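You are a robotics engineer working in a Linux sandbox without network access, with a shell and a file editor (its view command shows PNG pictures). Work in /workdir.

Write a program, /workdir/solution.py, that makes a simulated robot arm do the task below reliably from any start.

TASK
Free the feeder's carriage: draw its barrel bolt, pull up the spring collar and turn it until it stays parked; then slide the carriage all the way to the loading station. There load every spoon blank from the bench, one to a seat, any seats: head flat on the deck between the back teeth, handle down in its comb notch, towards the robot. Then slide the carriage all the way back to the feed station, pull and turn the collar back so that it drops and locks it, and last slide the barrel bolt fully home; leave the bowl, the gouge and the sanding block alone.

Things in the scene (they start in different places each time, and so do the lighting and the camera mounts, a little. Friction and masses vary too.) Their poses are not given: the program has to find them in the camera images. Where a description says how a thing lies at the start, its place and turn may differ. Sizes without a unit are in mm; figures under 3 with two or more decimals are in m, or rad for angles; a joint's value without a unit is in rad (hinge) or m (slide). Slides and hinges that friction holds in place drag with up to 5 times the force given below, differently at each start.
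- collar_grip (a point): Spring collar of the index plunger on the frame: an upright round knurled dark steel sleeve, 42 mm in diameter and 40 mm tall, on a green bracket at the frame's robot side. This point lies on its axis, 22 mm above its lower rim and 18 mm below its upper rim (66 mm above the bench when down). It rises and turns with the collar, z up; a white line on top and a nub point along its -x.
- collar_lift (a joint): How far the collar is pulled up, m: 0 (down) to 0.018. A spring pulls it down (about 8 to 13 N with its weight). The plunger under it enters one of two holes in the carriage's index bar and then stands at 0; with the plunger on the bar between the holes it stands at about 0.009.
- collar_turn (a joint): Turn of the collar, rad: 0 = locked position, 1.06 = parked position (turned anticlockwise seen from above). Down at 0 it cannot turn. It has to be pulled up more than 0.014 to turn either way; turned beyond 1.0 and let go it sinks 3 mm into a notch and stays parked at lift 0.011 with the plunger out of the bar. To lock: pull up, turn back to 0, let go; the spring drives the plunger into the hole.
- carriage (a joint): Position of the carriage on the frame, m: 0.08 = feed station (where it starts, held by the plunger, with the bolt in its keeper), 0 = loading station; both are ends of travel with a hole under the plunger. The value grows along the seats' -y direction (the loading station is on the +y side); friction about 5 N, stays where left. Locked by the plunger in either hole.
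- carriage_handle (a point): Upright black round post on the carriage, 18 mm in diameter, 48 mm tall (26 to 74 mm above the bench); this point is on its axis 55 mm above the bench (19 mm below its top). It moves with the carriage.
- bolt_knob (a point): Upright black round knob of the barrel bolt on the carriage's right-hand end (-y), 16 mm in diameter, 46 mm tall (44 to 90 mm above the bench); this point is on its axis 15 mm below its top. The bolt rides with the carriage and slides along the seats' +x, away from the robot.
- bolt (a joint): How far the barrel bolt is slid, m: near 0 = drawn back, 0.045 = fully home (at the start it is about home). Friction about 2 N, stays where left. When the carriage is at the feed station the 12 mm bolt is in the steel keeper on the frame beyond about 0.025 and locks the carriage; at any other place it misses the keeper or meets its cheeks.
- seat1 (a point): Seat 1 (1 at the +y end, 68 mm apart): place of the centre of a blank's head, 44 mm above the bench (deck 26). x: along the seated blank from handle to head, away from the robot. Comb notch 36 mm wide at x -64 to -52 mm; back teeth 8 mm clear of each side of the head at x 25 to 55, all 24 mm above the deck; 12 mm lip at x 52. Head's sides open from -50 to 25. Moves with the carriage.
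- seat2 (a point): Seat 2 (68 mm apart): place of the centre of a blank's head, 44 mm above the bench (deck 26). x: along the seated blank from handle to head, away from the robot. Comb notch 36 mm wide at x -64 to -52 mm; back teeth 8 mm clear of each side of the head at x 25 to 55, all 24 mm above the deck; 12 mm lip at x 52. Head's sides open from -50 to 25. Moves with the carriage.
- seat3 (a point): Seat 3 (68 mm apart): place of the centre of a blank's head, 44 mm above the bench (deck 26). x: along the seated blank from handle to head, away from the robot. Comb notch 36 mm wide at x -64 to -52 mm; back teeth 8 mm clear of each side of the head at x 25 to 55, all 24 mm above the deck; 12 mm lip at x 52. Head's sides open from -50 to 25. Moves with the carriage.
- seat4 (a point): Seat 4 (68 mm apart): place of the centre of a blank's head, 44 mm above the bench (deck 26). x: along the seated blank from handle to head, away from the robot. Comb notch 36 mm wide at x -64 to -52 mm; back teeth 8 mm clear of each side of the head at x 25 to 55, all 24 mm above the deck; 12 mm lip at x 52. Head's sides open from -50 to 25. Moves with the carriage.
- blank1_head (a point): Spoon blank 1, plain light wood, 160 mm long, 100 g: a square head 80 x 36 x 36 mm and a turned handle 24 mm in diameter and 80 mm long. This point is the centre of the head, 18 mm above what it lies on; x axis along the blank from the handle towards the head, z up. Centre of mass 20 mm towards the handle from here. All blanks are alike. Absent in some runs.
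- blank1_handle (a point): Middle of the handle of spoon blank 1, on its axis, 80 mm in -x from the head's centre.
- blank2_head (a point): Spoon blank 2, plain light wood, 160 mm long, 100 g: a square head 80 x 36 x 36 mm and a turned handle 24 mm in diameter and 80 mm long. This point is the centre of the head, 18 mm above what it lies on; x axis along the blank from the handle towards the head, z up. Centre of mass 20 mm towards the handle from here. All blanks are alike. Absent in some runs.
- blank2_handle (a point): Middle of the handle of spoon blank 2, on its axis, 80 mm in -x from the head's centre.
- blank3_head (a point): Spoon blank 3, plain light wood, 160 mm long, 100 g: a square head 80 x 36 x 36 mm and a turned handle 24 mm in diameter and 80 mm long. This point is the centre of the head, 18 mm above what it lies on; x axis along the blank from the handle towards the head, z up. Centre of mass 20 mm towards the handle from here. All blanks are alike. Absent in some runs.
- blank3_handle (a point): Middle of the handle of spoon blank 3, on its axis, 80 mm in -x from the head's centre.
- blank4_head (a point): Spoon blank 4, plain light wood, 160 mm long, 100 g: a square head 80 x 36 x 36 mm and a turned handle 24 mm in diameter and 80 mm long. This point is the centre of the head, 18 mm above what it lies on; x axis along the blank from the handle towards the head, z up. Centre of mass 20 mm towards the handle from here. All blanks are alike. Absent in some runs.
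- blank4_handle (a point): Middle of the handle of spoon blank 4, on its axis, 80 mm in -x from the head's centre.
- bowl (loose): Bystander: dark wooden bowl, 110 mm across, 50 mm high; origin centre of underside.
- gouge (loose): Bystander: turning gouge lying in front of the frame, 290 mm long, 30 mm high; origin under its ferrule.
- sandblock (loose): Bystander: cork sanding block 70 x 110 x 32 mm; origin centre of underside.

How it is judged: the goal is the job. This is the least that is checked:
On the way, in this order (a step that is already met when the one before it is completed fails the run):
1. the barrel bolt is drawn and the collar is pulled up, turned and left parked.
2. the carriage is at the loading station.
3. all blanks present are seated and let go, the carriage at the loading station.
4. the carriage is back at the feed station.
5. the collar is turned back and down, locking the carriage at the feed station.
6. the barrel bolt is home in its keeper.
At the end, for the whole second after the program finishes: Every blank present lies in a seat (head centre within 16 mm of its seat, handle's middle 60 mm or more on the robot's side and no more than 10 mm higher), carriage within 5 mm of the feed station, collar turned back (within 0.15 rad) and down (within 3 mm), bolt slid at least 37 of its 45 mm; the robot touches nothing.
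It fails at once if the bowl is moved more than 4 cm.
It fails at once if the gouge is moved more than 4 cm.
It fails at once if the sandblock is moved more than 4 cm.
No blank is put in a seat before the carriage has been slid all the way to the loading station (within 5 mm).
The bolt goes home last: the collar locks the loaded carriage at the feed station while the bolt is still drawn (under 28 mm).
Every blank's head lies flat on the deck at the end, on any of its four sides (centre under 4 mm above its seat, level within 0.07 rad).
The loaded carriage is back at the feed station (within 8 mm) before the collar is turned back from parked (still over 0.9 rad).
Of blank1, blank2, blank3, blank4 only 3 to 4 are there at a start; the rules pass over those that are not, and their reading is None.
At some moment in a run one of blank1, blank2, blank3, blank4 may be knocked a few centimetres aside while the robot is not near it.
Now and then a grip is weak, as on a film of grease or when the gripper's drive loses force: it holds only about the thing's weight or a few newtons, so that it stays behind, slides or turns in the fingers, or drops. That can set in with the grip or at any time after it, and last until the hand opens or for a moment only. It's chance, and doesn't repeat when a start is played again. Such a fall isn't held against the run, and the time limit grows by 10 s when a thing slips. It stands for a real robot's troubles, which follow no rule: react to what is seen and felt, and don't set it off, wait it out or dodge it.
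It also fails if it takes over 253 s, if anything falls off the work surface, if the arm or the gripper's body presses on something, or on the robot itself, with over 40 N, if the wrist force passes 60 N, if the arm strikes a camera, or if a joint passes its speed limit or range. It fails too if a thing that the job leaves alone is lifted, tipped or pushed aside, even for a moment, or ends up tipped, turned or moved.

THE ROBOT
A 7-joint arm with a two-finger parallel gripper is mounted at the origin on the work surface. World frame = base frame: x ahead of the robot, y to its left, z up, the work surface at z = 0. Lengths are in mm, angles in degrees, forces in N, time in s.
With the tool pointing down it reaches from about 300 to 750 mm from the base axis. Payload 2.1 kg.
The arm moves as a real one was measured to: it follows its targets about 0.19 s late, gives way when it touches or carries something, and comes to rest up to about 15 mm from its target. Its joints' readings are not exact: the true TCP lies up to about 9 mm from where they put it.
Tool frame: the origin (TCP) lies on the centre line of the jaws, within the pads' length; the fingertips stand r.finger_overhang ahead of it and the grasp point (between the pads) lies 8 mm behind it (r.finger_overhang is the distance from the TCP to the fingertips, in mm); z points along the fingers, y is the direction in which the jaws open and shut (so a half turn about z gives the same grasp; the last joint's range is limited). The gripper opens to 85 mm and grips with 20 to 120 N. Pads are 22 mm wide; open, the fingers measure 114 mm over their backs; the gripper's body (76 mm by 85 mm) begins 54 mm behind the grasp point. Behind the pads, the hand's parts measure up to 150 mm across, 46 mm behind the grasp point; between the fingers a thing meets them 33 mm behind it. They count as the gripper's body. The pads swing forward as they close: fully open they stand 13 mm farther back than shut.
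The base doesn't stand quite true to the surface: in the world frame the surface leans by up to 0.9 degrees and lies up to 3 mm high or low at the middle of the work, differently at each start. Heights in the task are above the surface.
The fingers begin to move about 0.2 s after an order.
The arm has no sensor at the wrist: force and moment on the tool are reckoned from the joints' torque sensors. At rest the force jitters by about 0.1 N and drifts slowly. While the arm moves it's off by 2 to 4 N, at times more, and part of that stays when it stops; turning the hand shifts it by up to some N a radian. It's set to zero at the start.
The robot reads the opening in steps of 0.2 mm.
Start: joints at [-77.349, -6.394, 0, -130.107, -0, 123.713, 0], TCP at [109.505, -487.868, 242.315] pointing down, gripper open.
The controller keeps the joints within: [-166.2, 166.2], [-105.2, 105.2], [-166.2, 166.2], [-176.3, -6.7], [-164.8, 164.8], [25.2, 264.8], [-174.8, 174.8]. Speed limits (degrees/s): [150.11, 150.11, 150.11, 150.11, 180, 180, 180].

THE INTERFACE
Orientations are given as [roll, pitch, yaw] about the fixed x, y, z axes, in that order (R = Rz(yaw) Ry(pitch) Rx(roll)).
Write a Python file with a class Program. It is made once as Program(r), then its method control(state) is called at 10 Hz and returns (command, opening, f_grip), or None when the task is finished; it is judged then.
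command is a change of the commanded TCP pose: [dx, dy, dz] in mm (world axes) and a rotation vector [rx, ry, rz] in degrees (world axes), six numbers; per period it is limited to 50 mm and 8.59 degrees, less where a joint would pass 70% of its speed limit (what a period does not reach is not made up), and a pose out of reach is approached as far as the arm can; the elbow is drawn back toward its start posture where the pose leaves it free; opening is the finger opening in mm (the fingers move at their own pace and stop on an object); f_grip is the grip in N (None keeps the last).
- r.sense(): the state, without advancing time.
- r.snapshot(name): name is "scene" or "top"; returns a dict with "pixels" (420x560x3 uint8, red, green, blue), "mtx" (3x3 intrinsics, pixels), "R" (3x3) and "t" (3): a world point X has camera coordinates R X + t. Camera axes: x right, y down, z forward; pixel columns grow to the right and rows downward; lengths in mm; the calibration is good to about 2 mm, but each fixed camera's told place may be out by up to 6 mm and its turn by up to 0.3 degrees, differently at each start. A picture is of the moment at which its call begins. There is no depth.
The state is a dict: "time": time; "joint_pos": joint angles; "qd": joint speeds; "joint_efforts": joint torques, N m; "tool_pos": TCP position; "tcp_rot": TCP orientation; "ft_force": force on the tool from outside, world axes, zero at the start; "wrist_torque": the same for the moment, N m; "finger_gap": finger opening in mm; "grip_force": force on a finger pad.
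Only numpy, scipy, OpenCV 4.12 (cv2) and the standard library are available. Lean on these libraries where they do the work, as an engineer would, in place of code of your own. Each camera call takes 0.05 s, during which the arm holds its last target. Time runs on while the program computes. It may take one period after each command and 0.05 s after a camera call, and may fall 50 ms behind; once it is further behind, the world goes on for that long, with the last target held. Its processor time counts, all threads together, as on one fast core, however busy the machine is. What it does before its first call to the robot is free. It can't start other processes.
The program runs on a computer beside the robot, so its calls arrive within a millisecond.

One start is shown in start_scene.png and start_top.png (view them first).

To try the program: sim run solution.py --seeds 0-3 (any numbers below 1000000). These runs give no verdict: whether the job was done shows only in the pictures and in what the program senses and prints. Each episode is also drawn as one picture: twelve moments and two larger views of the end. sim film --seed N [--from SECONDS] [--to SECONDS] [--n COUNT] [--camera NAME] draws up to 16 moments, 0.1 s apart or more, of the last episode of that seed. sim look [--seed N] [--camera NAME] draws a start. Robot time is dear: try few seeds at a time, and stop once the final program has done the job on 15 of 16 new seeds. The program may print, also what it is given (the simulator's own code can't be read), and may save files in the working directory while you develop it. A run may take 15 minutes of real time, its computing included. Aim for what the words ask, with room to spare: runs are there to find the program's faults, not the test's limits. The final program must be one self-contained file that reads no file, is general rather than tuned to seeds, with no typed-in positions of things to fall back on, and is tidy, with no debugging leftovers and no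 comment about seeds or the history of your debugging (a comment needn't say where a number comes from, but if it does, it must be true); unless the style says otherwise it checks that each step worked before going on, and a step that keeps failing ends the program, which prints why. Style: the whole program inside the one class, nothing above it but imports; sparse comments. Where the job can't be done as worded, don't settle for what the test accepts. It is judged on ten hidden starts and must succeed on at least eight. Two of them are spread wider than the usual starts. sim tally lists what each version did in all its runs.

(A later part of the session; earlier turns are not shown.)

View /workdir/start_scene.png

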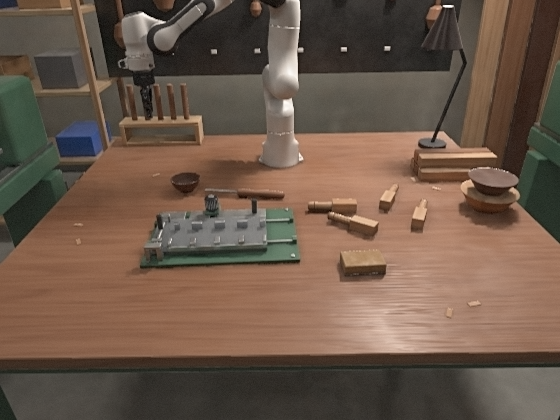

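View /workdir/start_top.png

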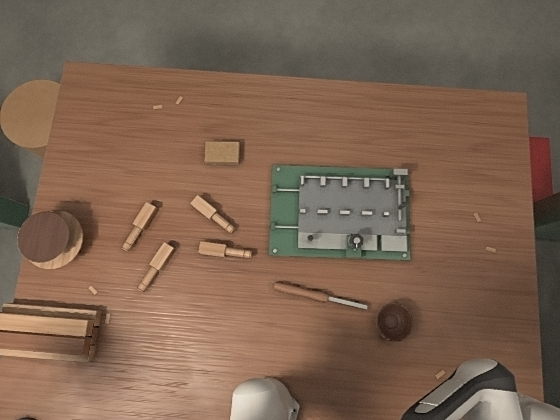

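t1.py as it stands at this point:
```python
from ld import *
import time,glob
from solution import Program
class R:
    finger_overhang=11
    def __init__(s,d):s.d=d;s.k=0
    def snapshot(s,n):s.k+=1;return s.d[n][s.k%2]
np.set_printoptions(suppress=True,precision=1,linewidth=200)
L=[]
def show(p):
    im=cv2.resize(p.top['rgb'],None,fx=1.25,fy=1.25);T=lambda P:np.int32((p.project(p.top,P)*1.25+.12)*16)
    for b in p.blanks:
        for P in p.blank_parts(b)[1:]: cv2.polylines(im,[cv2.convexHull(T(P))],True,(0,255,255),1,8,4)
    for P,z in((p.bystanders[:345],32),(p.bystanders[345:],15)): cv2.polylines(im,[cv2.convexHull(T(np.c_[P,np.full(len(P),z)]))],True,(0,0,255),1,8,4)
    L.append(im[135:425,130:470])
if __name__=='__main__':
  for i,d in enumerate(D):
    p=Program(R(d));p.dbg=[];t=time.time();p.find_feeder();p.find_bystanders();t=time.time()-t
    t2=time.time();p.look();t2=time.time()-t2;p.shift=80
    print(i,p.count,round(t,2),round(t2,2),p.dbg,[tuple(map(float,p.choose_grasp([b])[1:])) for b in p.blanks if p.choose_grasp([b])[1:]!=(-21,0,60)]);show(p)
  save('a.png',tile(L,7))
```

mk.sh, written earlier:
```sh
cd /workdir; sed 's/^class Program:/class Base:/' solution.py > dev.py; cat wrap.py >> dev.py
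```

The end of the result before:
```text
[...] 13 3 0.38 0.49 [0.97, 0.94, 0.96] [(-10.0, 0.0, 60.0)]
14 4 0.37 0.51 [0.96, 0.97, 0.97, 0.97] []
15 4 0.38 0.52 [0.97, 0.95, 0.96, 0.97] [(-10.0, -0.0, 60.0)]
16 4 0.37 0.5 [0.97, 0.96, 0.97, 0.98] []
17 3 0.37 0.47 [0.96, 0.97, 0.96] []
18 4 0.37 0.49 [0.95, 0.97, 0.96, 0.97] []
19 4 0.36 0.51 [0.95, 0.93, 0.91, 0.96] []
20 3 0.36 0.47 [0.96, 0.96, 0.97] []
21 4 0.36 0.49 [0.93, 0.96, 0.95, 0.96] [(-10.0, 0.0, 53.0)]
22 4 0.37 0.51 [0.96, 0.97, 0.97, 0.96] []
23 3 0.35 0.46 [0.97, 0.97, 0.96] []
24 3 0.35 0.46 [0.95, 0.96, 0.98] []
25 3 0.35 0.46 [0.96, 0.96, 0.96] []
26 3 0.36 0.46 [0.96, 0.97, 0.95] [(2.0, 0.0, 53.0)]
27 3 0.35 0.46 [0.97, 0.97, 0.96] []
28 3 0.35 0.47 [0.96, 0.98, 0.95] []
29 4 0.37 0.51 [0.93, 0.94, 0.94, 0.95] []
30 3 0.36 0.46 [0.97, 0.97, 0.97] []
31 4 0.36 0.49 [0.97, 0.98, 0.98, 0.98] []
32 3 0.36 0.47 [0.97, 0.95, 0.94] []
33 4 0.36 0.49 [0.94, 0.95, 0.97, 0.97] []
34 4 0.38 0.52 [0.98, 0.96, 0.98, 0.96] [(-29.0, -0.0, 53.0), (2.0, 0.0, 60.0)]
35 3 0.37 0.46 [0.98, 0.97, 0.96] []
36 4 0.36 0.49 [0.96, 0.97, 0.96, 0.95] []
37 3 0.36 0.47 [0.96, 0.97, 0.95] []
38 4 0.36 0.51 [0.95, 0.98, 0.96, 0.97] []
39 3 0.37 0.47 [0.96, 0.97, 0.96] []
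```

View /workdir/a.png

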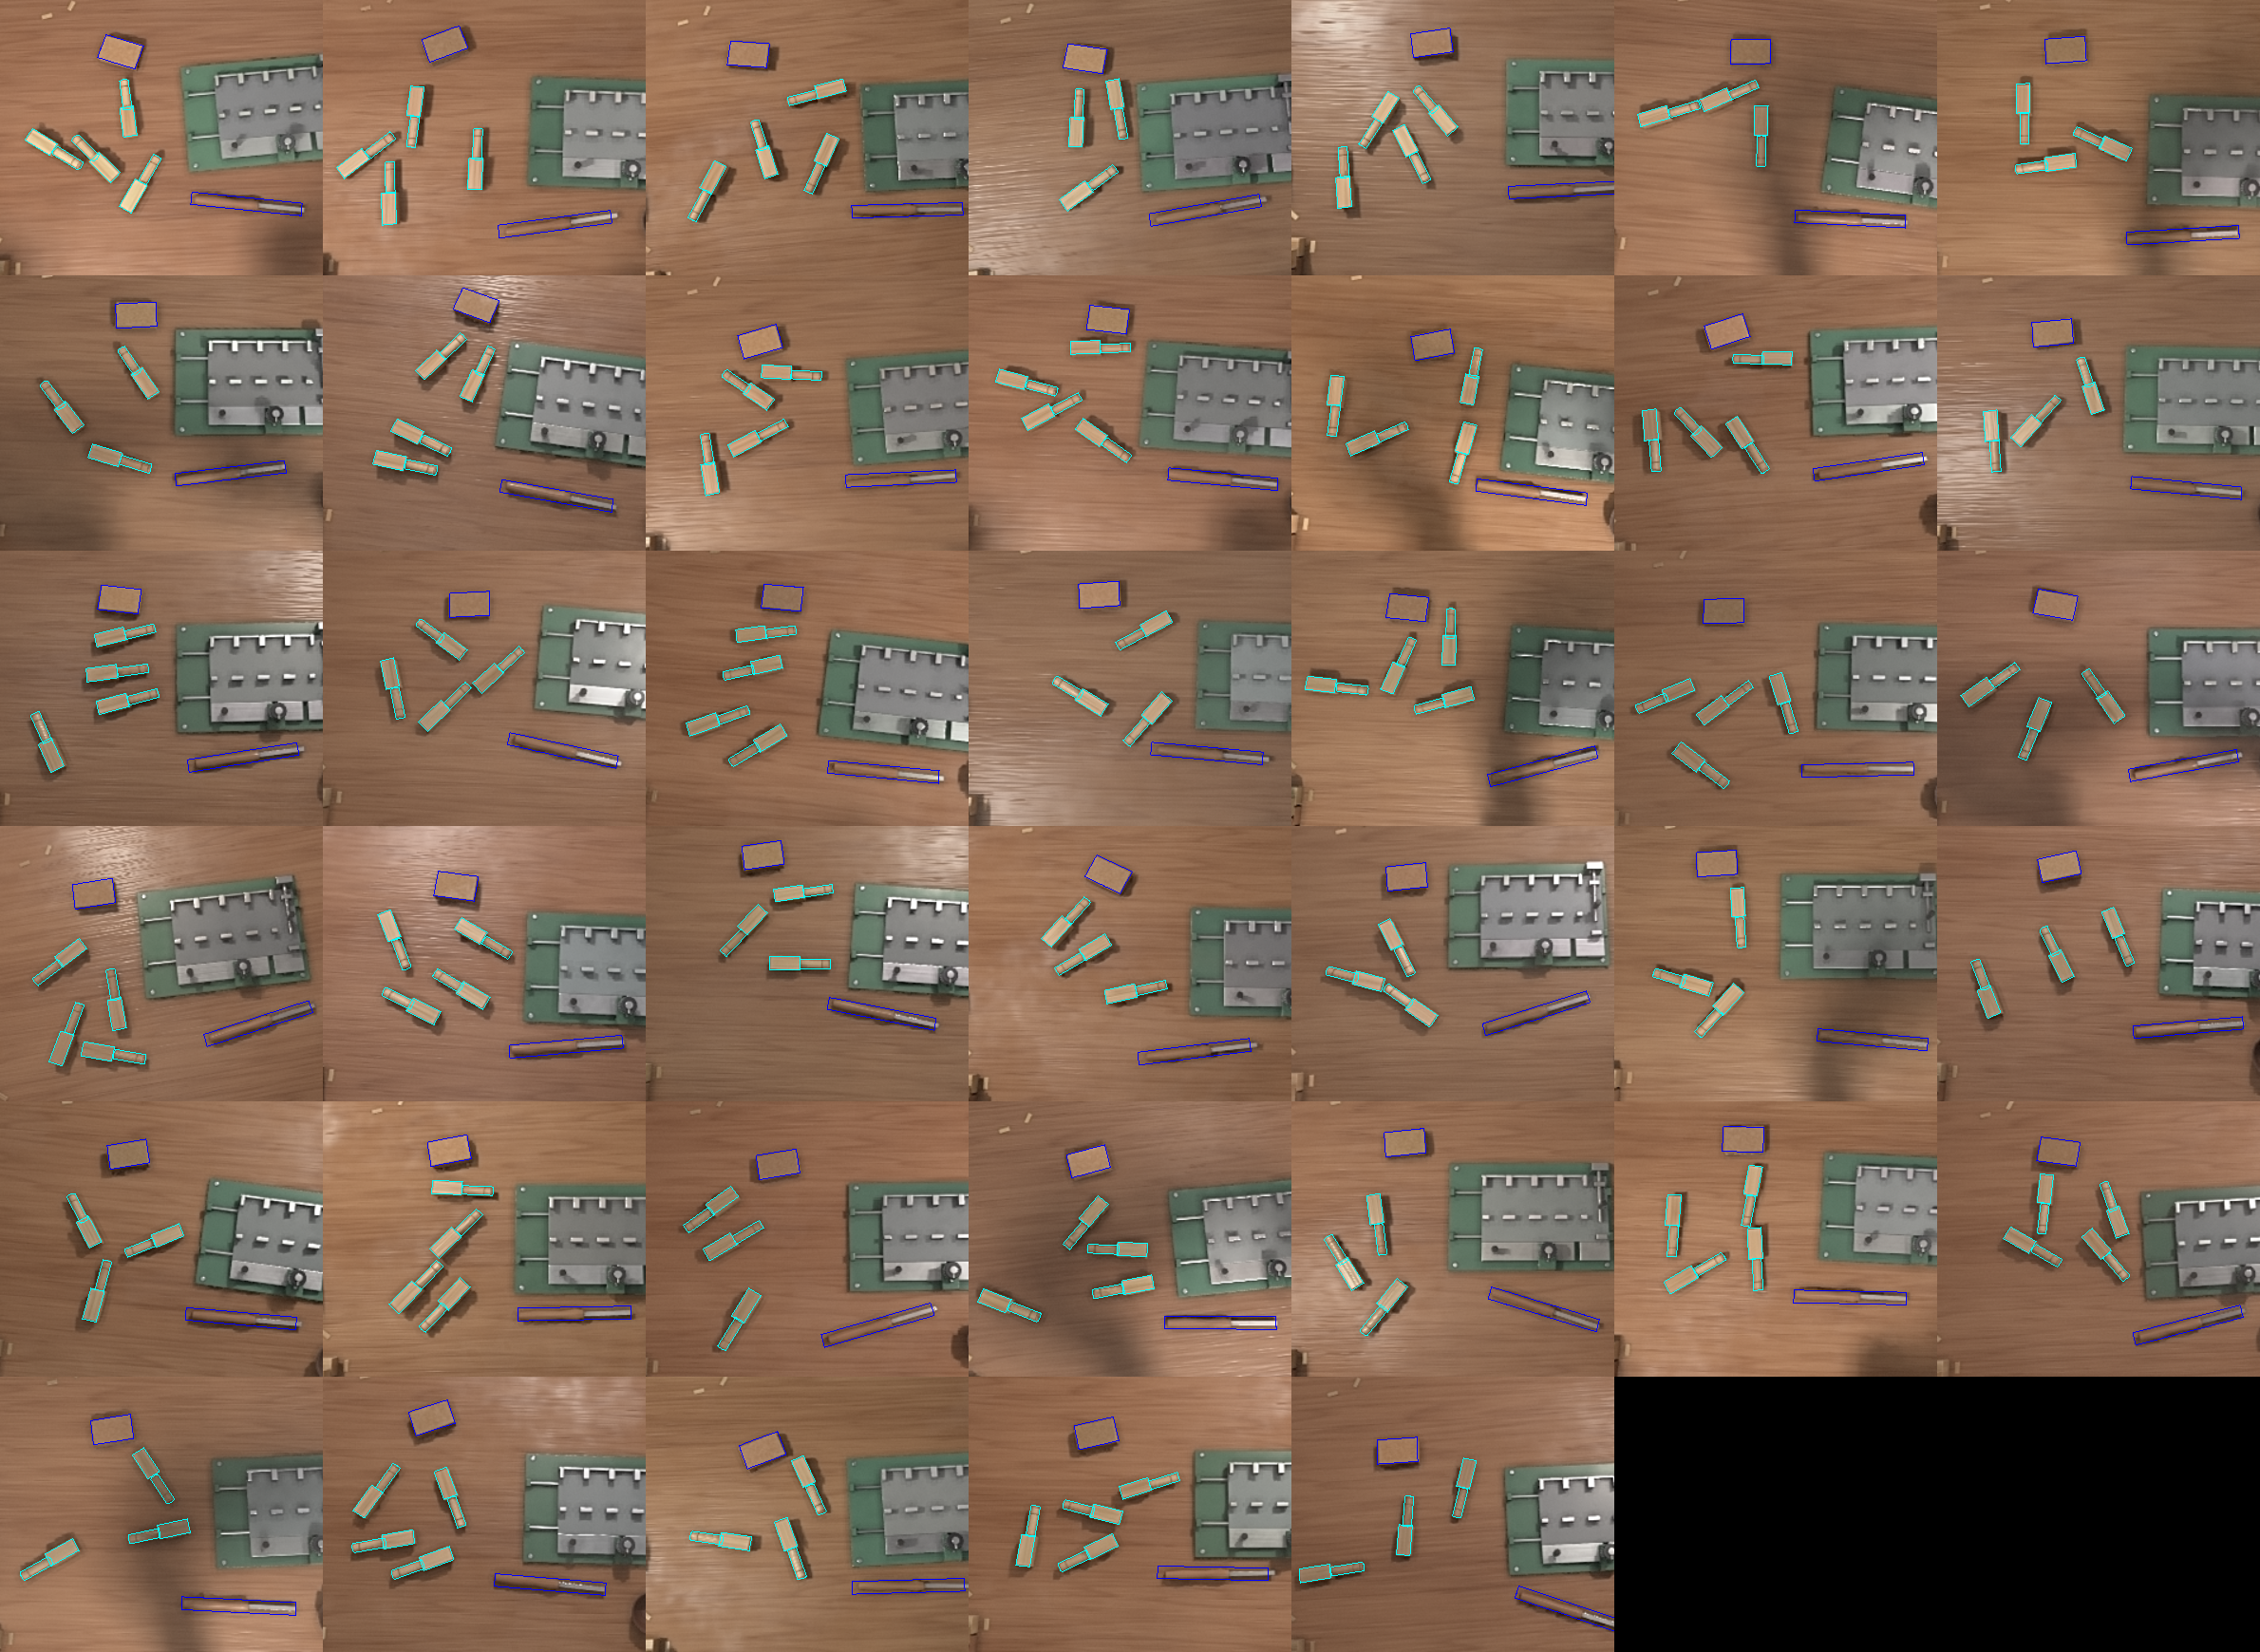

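```bash
cd /workdir; cat > t2.py <<'E'
from t1 import *
for f in sorted(glob.glob('data/run_*.pkl')):
    d=pickle.load(open(f,'rb'))
    if len(d['views'])<3: continue
    p=Program(None);p.feeder=d['feeder'];out=[]
    for k,(t,top,sc,B) in enumerate(d['views']):
        p.top=dict(top,rgb=np.float32(top['rgb']));p.dbg=[]
        if k==0:p.find_bystanders()
        p.blanks=p.find_blanks();p.count=max(p.count,len(p.blanks));p.shift=80
        e=max(min(np.linalg.norm(b[:2]-o[:2]) for o in B) for b in p.blanks)
        out.append('%d/%d:%.2f'%(len(p.blanks),len(p.dbg),min(p.dbg))+('!%.0f'%e if e>2 else ''))
        if e>2 or '114_45' in f and k==3:
            show(p);print([p.choose_grasp([b])[1:] for b in p.blanks if not p.over_plate(b[:2])])
    print(f,*out)
save('a.png',cv2.resize(tile(L,3),None,fx=1.6,fy=1.6))
E
cat > t3.py <<'E'
from t1 import *
rng=np.random.default_rng(0);bad=0;N=0
for i in range(0,40):
    d=D[i];p=Program(R(d));p.dbg=[];p.find_feeder();p.find_bystanders();p.look()
    img0,valid=p.wood(p.top);cov=np.max([p.cover(p.top,b,blur=2.5) for b in p.blanks],0);amp=np.median(img0[cov>.85])
    bg=np.where(cov>.02,rng.normal(0,.04,img0.shape),img0);B0=p.blanks
    for rep in range(3):
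        B=[b.copy() for b in B0];k=rng.integers(len(B));pts=p.grid(np.arange(-120,41,4),(-12,12));pts=np.vstack([pts,p.grid(np.arange(-40,41,4),(-18,18))])
        o=B[(k+1)%len(B)]
        while True:
            yaw=o[2]+rng.choice([0,180])+rng.normal()*(8 if rep<2 else 60);c=np.r_[p.place(o,(rng.uniform(-170,90),rng.uniform(-70,70))),yaw,18]
            P=p.place(c,pts);ds=[p.distance_to_blank(b,P).min() for j,b in enumerate(B) if j!=k]
            if .01<min(ds)<3 and not p.over_plate(P,12).any() and p.distance_to_blank(c,p.bystanders).min()>1 and p.in_reach(P).all():break
        B[k]=c
        im=np.float32(bg+amp*np.minimum(sum(.7*p.cover(p.top,b)+.35*p.draw(p.top,p.blank_parts(b)[2]) for b in B),1.05))
        p.wood=lambda v:(im,valid.copy());p.dbg=[];F=p.find_blanks()
        e=max(min(np.linalg.norm(b[:2]-o[:2])+abs(p.wrap(b[2]-o[2])) for o in F) for b in B);N+=1
        if e>5: bad+=1;print(i,rep,round(e,1),p.dbg,p.local(o,c[:2]),p.wrap(c[2]-o[2]))
print(bad,N)
E
cat > t4.py <<'E'
from t1 import *
class P(Program):
    def find_box(s,image,half,h,a,allowed,band=9):
        p,c=super().find_box(image,half,h,a,allowed,band)
        q,c2=super().find_box(image,half,h,a,lambda x:allowed(x)&(np.linalg.norm(x[...,:2]-p[:2],axis=-1)>90),band)
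        s.o.append('%.3f/%.3f'%(c,c2));return p,c
for d in D:
    p=P(R(d));p.o=[];p.find_feeder();p.find_bystanders();print(*p.o,end=' | ')
E
export OMP_NUM_THREADS=1; python3 t2.py >o2 & python3 t3.py >o3 & python3 t4.py >o4; wait; cat o2 o3 o4
```

View /workdir/a.png

```text
data/run_102_46.pkl 3/3:0.96 3/3:0.95 3/3:0.96 3/3:0.97 3/3:0.97 3/3:0.96 3/3:0.96
data/run_103_50.pkl 4/4:0.93 4/4:0.92 4/4:0.93 4/4:0.93 4/4:0.92 4/4:0.97 4/4:0.96 4/4:0.96
data/run_104_25.pkl 3/3:0.96 3/3:0.96 3/3:0.96 3/3:0.96 3/3:0.97 3/3:0.97 3/3:0.98 3/3:0.98 3/3:0.98
data/run_105_42.pkl 4/4:0.94 4/4:0.94 4/4:0.94 4/4:0.93 4/4:0.94 4/4:0.97 4/4:0.96 4/4:0.96
data/run_106_45.pkl 4/4:0.90 4/4:0.91 4/4:0.90 4/4:0.92 4/4:0.92 4/4:0.97 4/4:0.97 4/4:0.97
[(28, np.float64(-0.0), 60), (28, np.float64(0.0), 60), (-21, np.float64(-0.0), 60)]
[(28, np.float64(-0.0), 60), (28, np.float64(0.0), 60)]
[(16, np.float64(-0.0), 60), (16, np.float64(0.0), 60)]
[(2, np.float64(-0.0), 60), (2, np.float64(0.0), 60)]
data/run_110_29.pkl 3/3:0.92 3/3:0.91!12 3/3:0.95!88 3/3:0.94!86 3/3:0.93!80 3/3:0.92 3/3:0.98 3/3:0.98 3/3:0.98
data/run_112_26.pkl 4/4:0.92 4/4:0.92 4/4:0.92 4/4:0.92 4/4:0.92 4/4:0.92 4/4:0.95 4/4:0.98 4/4:0.97 4/4:0.97
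data/run_114_15.pkl 4/4:0.97 4/4:0.96 4/4:0.96 4/4:0.96 4/4:0.97 4/4:0.97 4/4:0.97 4/4:0.97
data/run_114_42.pkl 3/3:0.96 3/3:0.96 3/3:0.95 3/3:0.97 3/3:0.98 3/3:0.97 3/3:0.97
[(-102, np.float64(3.0), 48)]
data/run_114_45.pkl 3/3:0.97 3/3:0.96 3/3:0.96 3/3:0.96 3/3:0.97 3/3:0.97 3/3:0.97 3/3:0.97
data/run_115_45.pkl 4/4:0.95 4/4:0.95 4/4:0.95 4/4:0.95 4/4:0.95 4/4:0.96 4/4:0.97 4/4:0.97
data/run_117_30.pkl 4/4:0.96 4/4:0.96 4/4:0.96 4/4:0.96 4/4:0.96 4/4:0.98 4/4:0.97 4/4:0.97
data/run_117_37.pkl 4/4:0.94 4/4:0.93 4/4:0.94 4/4:0.94 4/4:0.94 4/4:0.97 4/4:0.95 4/4:0.95
data/run_122_36.pkl 3/3:0.89 3/3:0.89 3/3:0.89 3/3:0.90 3/3:0.98 3/3:0.97 3/3:0.97
data/run_98_48.pkl 3/3:0.91 3/3:0.91 3/3:0.94 3/3:0.93 3/3:0.94 3/3:0.97 3/3:0.97 3/3:0.97
data/run_99_51.pkl 4/4:0.94 4/4:0.95 4/4:0.95 4/4:0.94 4/4:0.94 4/4:0.96 4/4:0.96 4/4:0.96
0 120
0.138/0.071 0.180/0.081 0.112/0.058 | 0.132/0.073 0.184/0.080 0.103/0.066 | 0.133/0.067 0.147/0.080 0.100/0.077 | 0.123/0.071 0.196/0.077 0.085/0.052 | 0.119/0.063 0.121/0.082 0.093/0.054 | 0.125/0.067 0.173/0.083 0.107/0.050 | 0.111/0.060 0.178/0.095 0.099/0.050 | 0.116/0.062 0.171/0.078 0.097/0.042 | 0.109/0.060 0.162/0.072 0.095/0.044 | 0.125/0.067 0.188/0.090 0.098/0.045 | 0.121/0.065 0.170/0.082 0.101/0.054 | 0.131/0.069 0.174/0.087 0.149/0.073 | 0.126/0.067 0.146/0.080 0.098/0.068 | 0.116/0.061 0.173/0.078 0.086/0.039 | 0.102/0.055 0.178/0.099 0.104/0.058 | 0.092/0.048 0.175/0.074 0.096/0.043 | 0.132/0.068 0.171/0.086 0.092/0.047 | 0.102/0.054 0.185/0.082 0.078/0.041 | 0.126/0.066 0.138/0.079 0.108/0.048 | 0.113/0.064 0.181/0.088 0.093/0.038 | 0.104/0.052 0.190/0.077 0.080/0.041 | 0.104/0.057 0.123/0.084 0.091/0.042 | 0.127/0.067 0.140/0.081 0.100/0.049 | 0.104/0.051 0.172/0.076 0.106/0.076 | 0.120/0.064 0.170/0.093 0.123/0.057 | 0.096/0.050 0.137/0.080 0.088/0.041 | 0.114/0.058 0.150/0.078 0.086/0.047 | 0.123/0.067 0.185/0.087 0.099/0.050 | 0.131/0.067 0.179/0.085 0.127/0.075 | 0.123/0.067 0.168/0.098 0.132/0.074 | 0.124/0.067 0.164/0.073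 0.094/0.042 | 0.119/0.063 0.177/0.085 0.119/0.074 | 0.129/0.068 0.168/0.071 0.093/0.039 | 0.126/0.071 0.166/0.082 0.114/0.065 | 0.094/0.051 0.174/0.082 0.084/0.045 | 0.107/0.060 0.166/0.084 0.100/0.045 | 0.112/0.058 0.189/0.087 0.110/0.064 | 0.128/0.068 0.120/0.086 0.106/0.056 | 0.114/0.059 0.173/0.076 0.114/0.058 | 0.109/0.057 0.189/0.089 0.130/0.085 |
```

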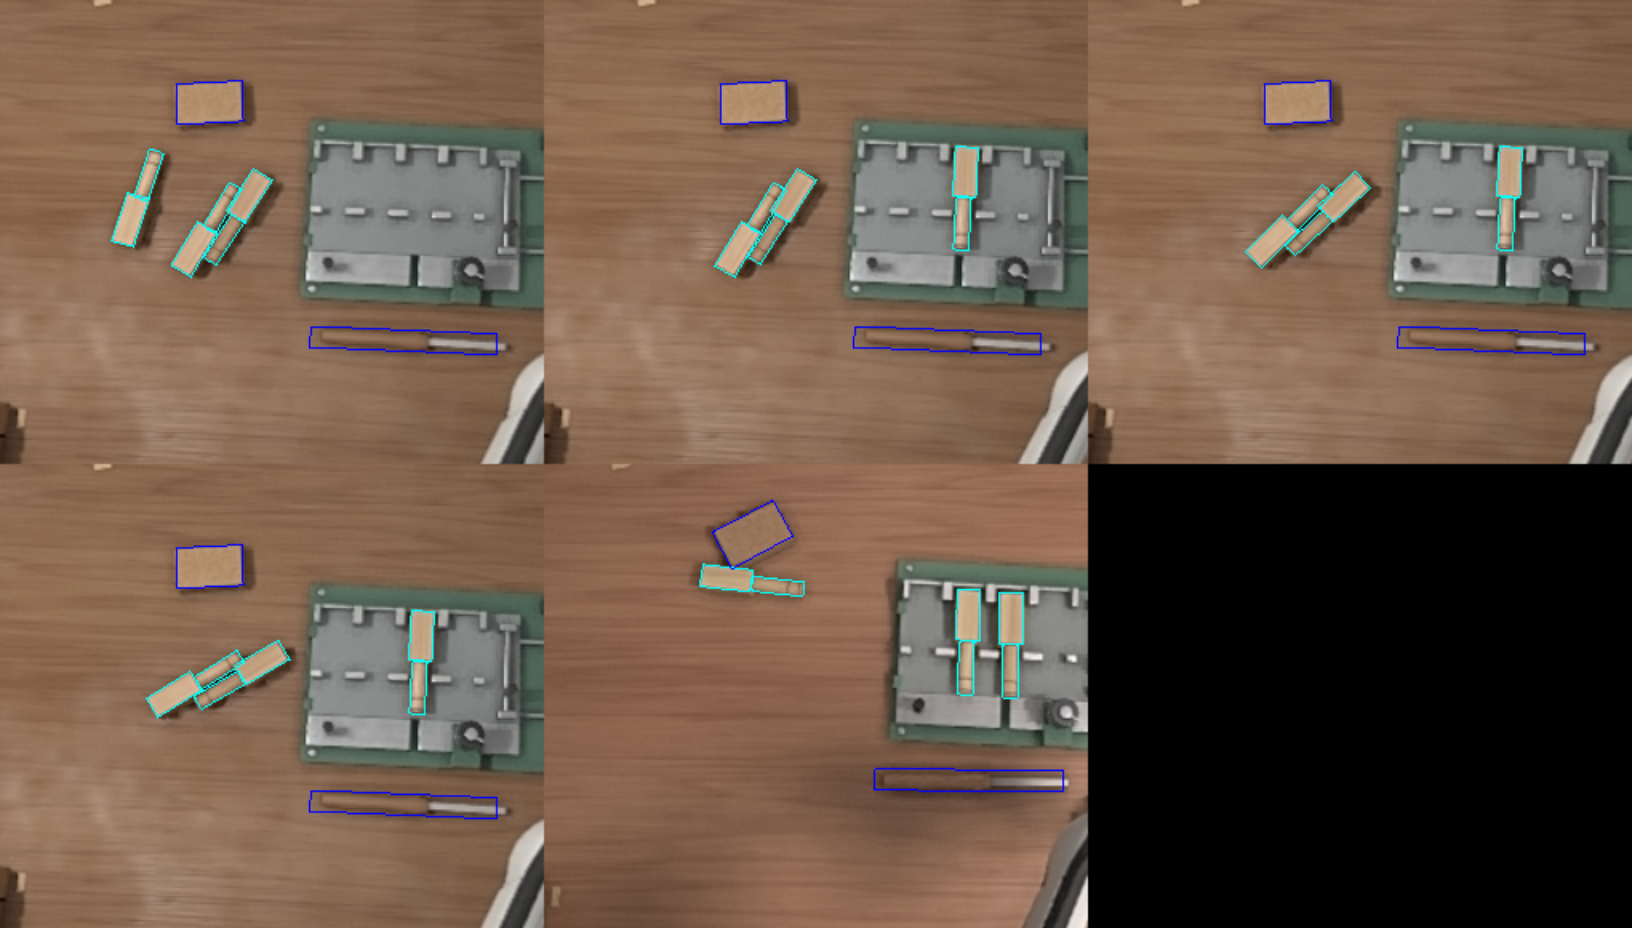

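```bash
cd /workdir; sh mk.sh; sim run dev.py --seeds 104,106 > o.txt; grep -v -e 'slide' -e shove -e twist -e feel o.txt; sim tally | tail -2
```

```text
seed 104: ran (162.88 s, 4.78 s of it while the program computed)
  peaks (forces smoothed over 0.04 s; joint_speed as a share of its limit): {'wrist_N': 34.2, 'joint_speed': 0.52}
  printed:
    0.0 look shift -0.8 (505 250 -55) (594 96 1) (639 274 70) 0.97
    16.1 register  (array([ 6. , -9.8, -3.1]), array([ 571.1, -225.4,   -2.5]))
    48.0 look shift 79.0 (505 250 -55) (593 96 1) (686 258 84) 0.97
    57.6 pick [-19.6  14.8] along -21 open 60 gap 35.4 bench -0.7 grip 51
    62.5 touch 1.0 tips 30.6 z 40.0
    66.1 look shift 79.0 (505 250 -55) (686 258 84) S1(5.0 3.0 1.2) 0.97
    75.9 pick [-20.7  14.8] along -21 open 60 gap 35.4 bench 1.2 grip 51
    81.4 touch 1.0 tips 31.2 z 40.6
    85.1 look shift 79.0 (686 258 84) S1(5.0 3.3 1.3) S2(-0.3 1.2 0.2) 0.97
    95.2 pick [-101.5   16.3] along -102 open 48 gap 22.4 bench -0.8 grip 48
    101.9 put_aside  
    104.5 look shift 79.0 (600 92 0) S1(4.8 3.3 1.2) S2(-0.2 1.2 0.2) 0.97
    114.7 pick [-19.5  14.4] along -21 open 60 gap 35.4 bench -0.7 grip 51
    120.2 touch 1.0 tips 27.4 z 36.7
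    124.1 look shift 79.0 S1(4.8 3.3 1.3) S2(-0.4 1.3 0.2) S3(3.0 0.2 -0.0) 0.97
    136.5 look shift -0.8 S1(4.8 3.3 1.4) S2(0.0 1.0 0.3) S3(3.1 0.1 0.4) 0.96
    160.8 look shift -0.8 S1(4.8 3.2 1.4) S2(0.0 1.0 0.3) S3(3.2 0.1 0.4) 0.96
    Done: 3 blanks loaded, carriage locked and bolted.
    log 114_45 q7max 126
seed 106: ran (164.39 s, 4.59 s of it while the program computed)
  peaks (forces smoothed over 0.04 s; joint_speed as a share of its limit): {'wrist_N': 35.4, 'joint_speed': 0.48}
  printed:
    0.0 look shift -1.0 (471 244 151) (498 132 -22) (515 349 168) 0.93
    15.5 register  (array([ 0.2, -3.7, -3.6]), array([ 550.8, -143.8,   -0.5]))
    47.4 look shift 78.8 (471 244 153) (515 349 168) (562 163 -29) 0.91
    57.8 pick [-21.9  14.8] along -21 open 60 gap 35.4 bench 1.4 grip 50
    65.3 touch 1.0 tips 34.1 z 43.6
    69.0 look shift 78.8 (471 244 153) (562 163 -29) S1(-0.2 -0.1 -2.2) 0.95
    78.8 pick [29.3 15. ] along 28 open 60 gap 35.4 bench 1.0 grip 51
    84.0 put_aside  
    86.8 look shift 78.8 (471 244 153) (498 128 -24) S1(-0.3 -0.0 -2.1) 0.93
    97.6 pick [-22.1  14.9] along -21 open 60 gap 35.4 bench 1.2 grip 51
    103.6 touch 1.0 tips 35.0 z 44.4
    107.4 look shift 78.8 (498 128 -24) S1(-0.2 0.1 -2.0) S2(-1.8 -0.5 -1.5) 0.95
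    117.0 pick [-19.9  14.9] along -21 open 60 gap 35.4 bench 0.1 grip 50
    121.2 touch 1.0 tips 34.2 z 43.7
    125.2 look shift 78.8 S1(-0.3 0.1 -2.1) S2(-1.9 -0.4 -1.5) S3(-0.4 0.5 0.8) 0.98
    137.9 look shift -1.0 S1(-0.2 0.1 -1.7) S2(-2.1 -0.3 -1.1) S3(-0.1 -0.0 0.9) 0.98
    162.3 look shift -1.0 S1(-0.3 0.1 -1.7) S2(-2.0 -0.3 -1.1) S3(-0.1 -0.0 0.9) 0.98
    Done: 3 blanks loaded, carriage locked and bolted.
    log 110_29 q7max 134
seed 104 drawn, picture: /workdir/pics/film_65_104.png
seed 106 drawn, picture: /workdir/pics/film_65_106.png
2 run
version 10, dev.py: 2 runs, on seeds 104,106; peak wrist force 35 N, highest fall 0 mm, largest shift of a thing to be left alone 0 mm
The program as it stands hasn't run.
```

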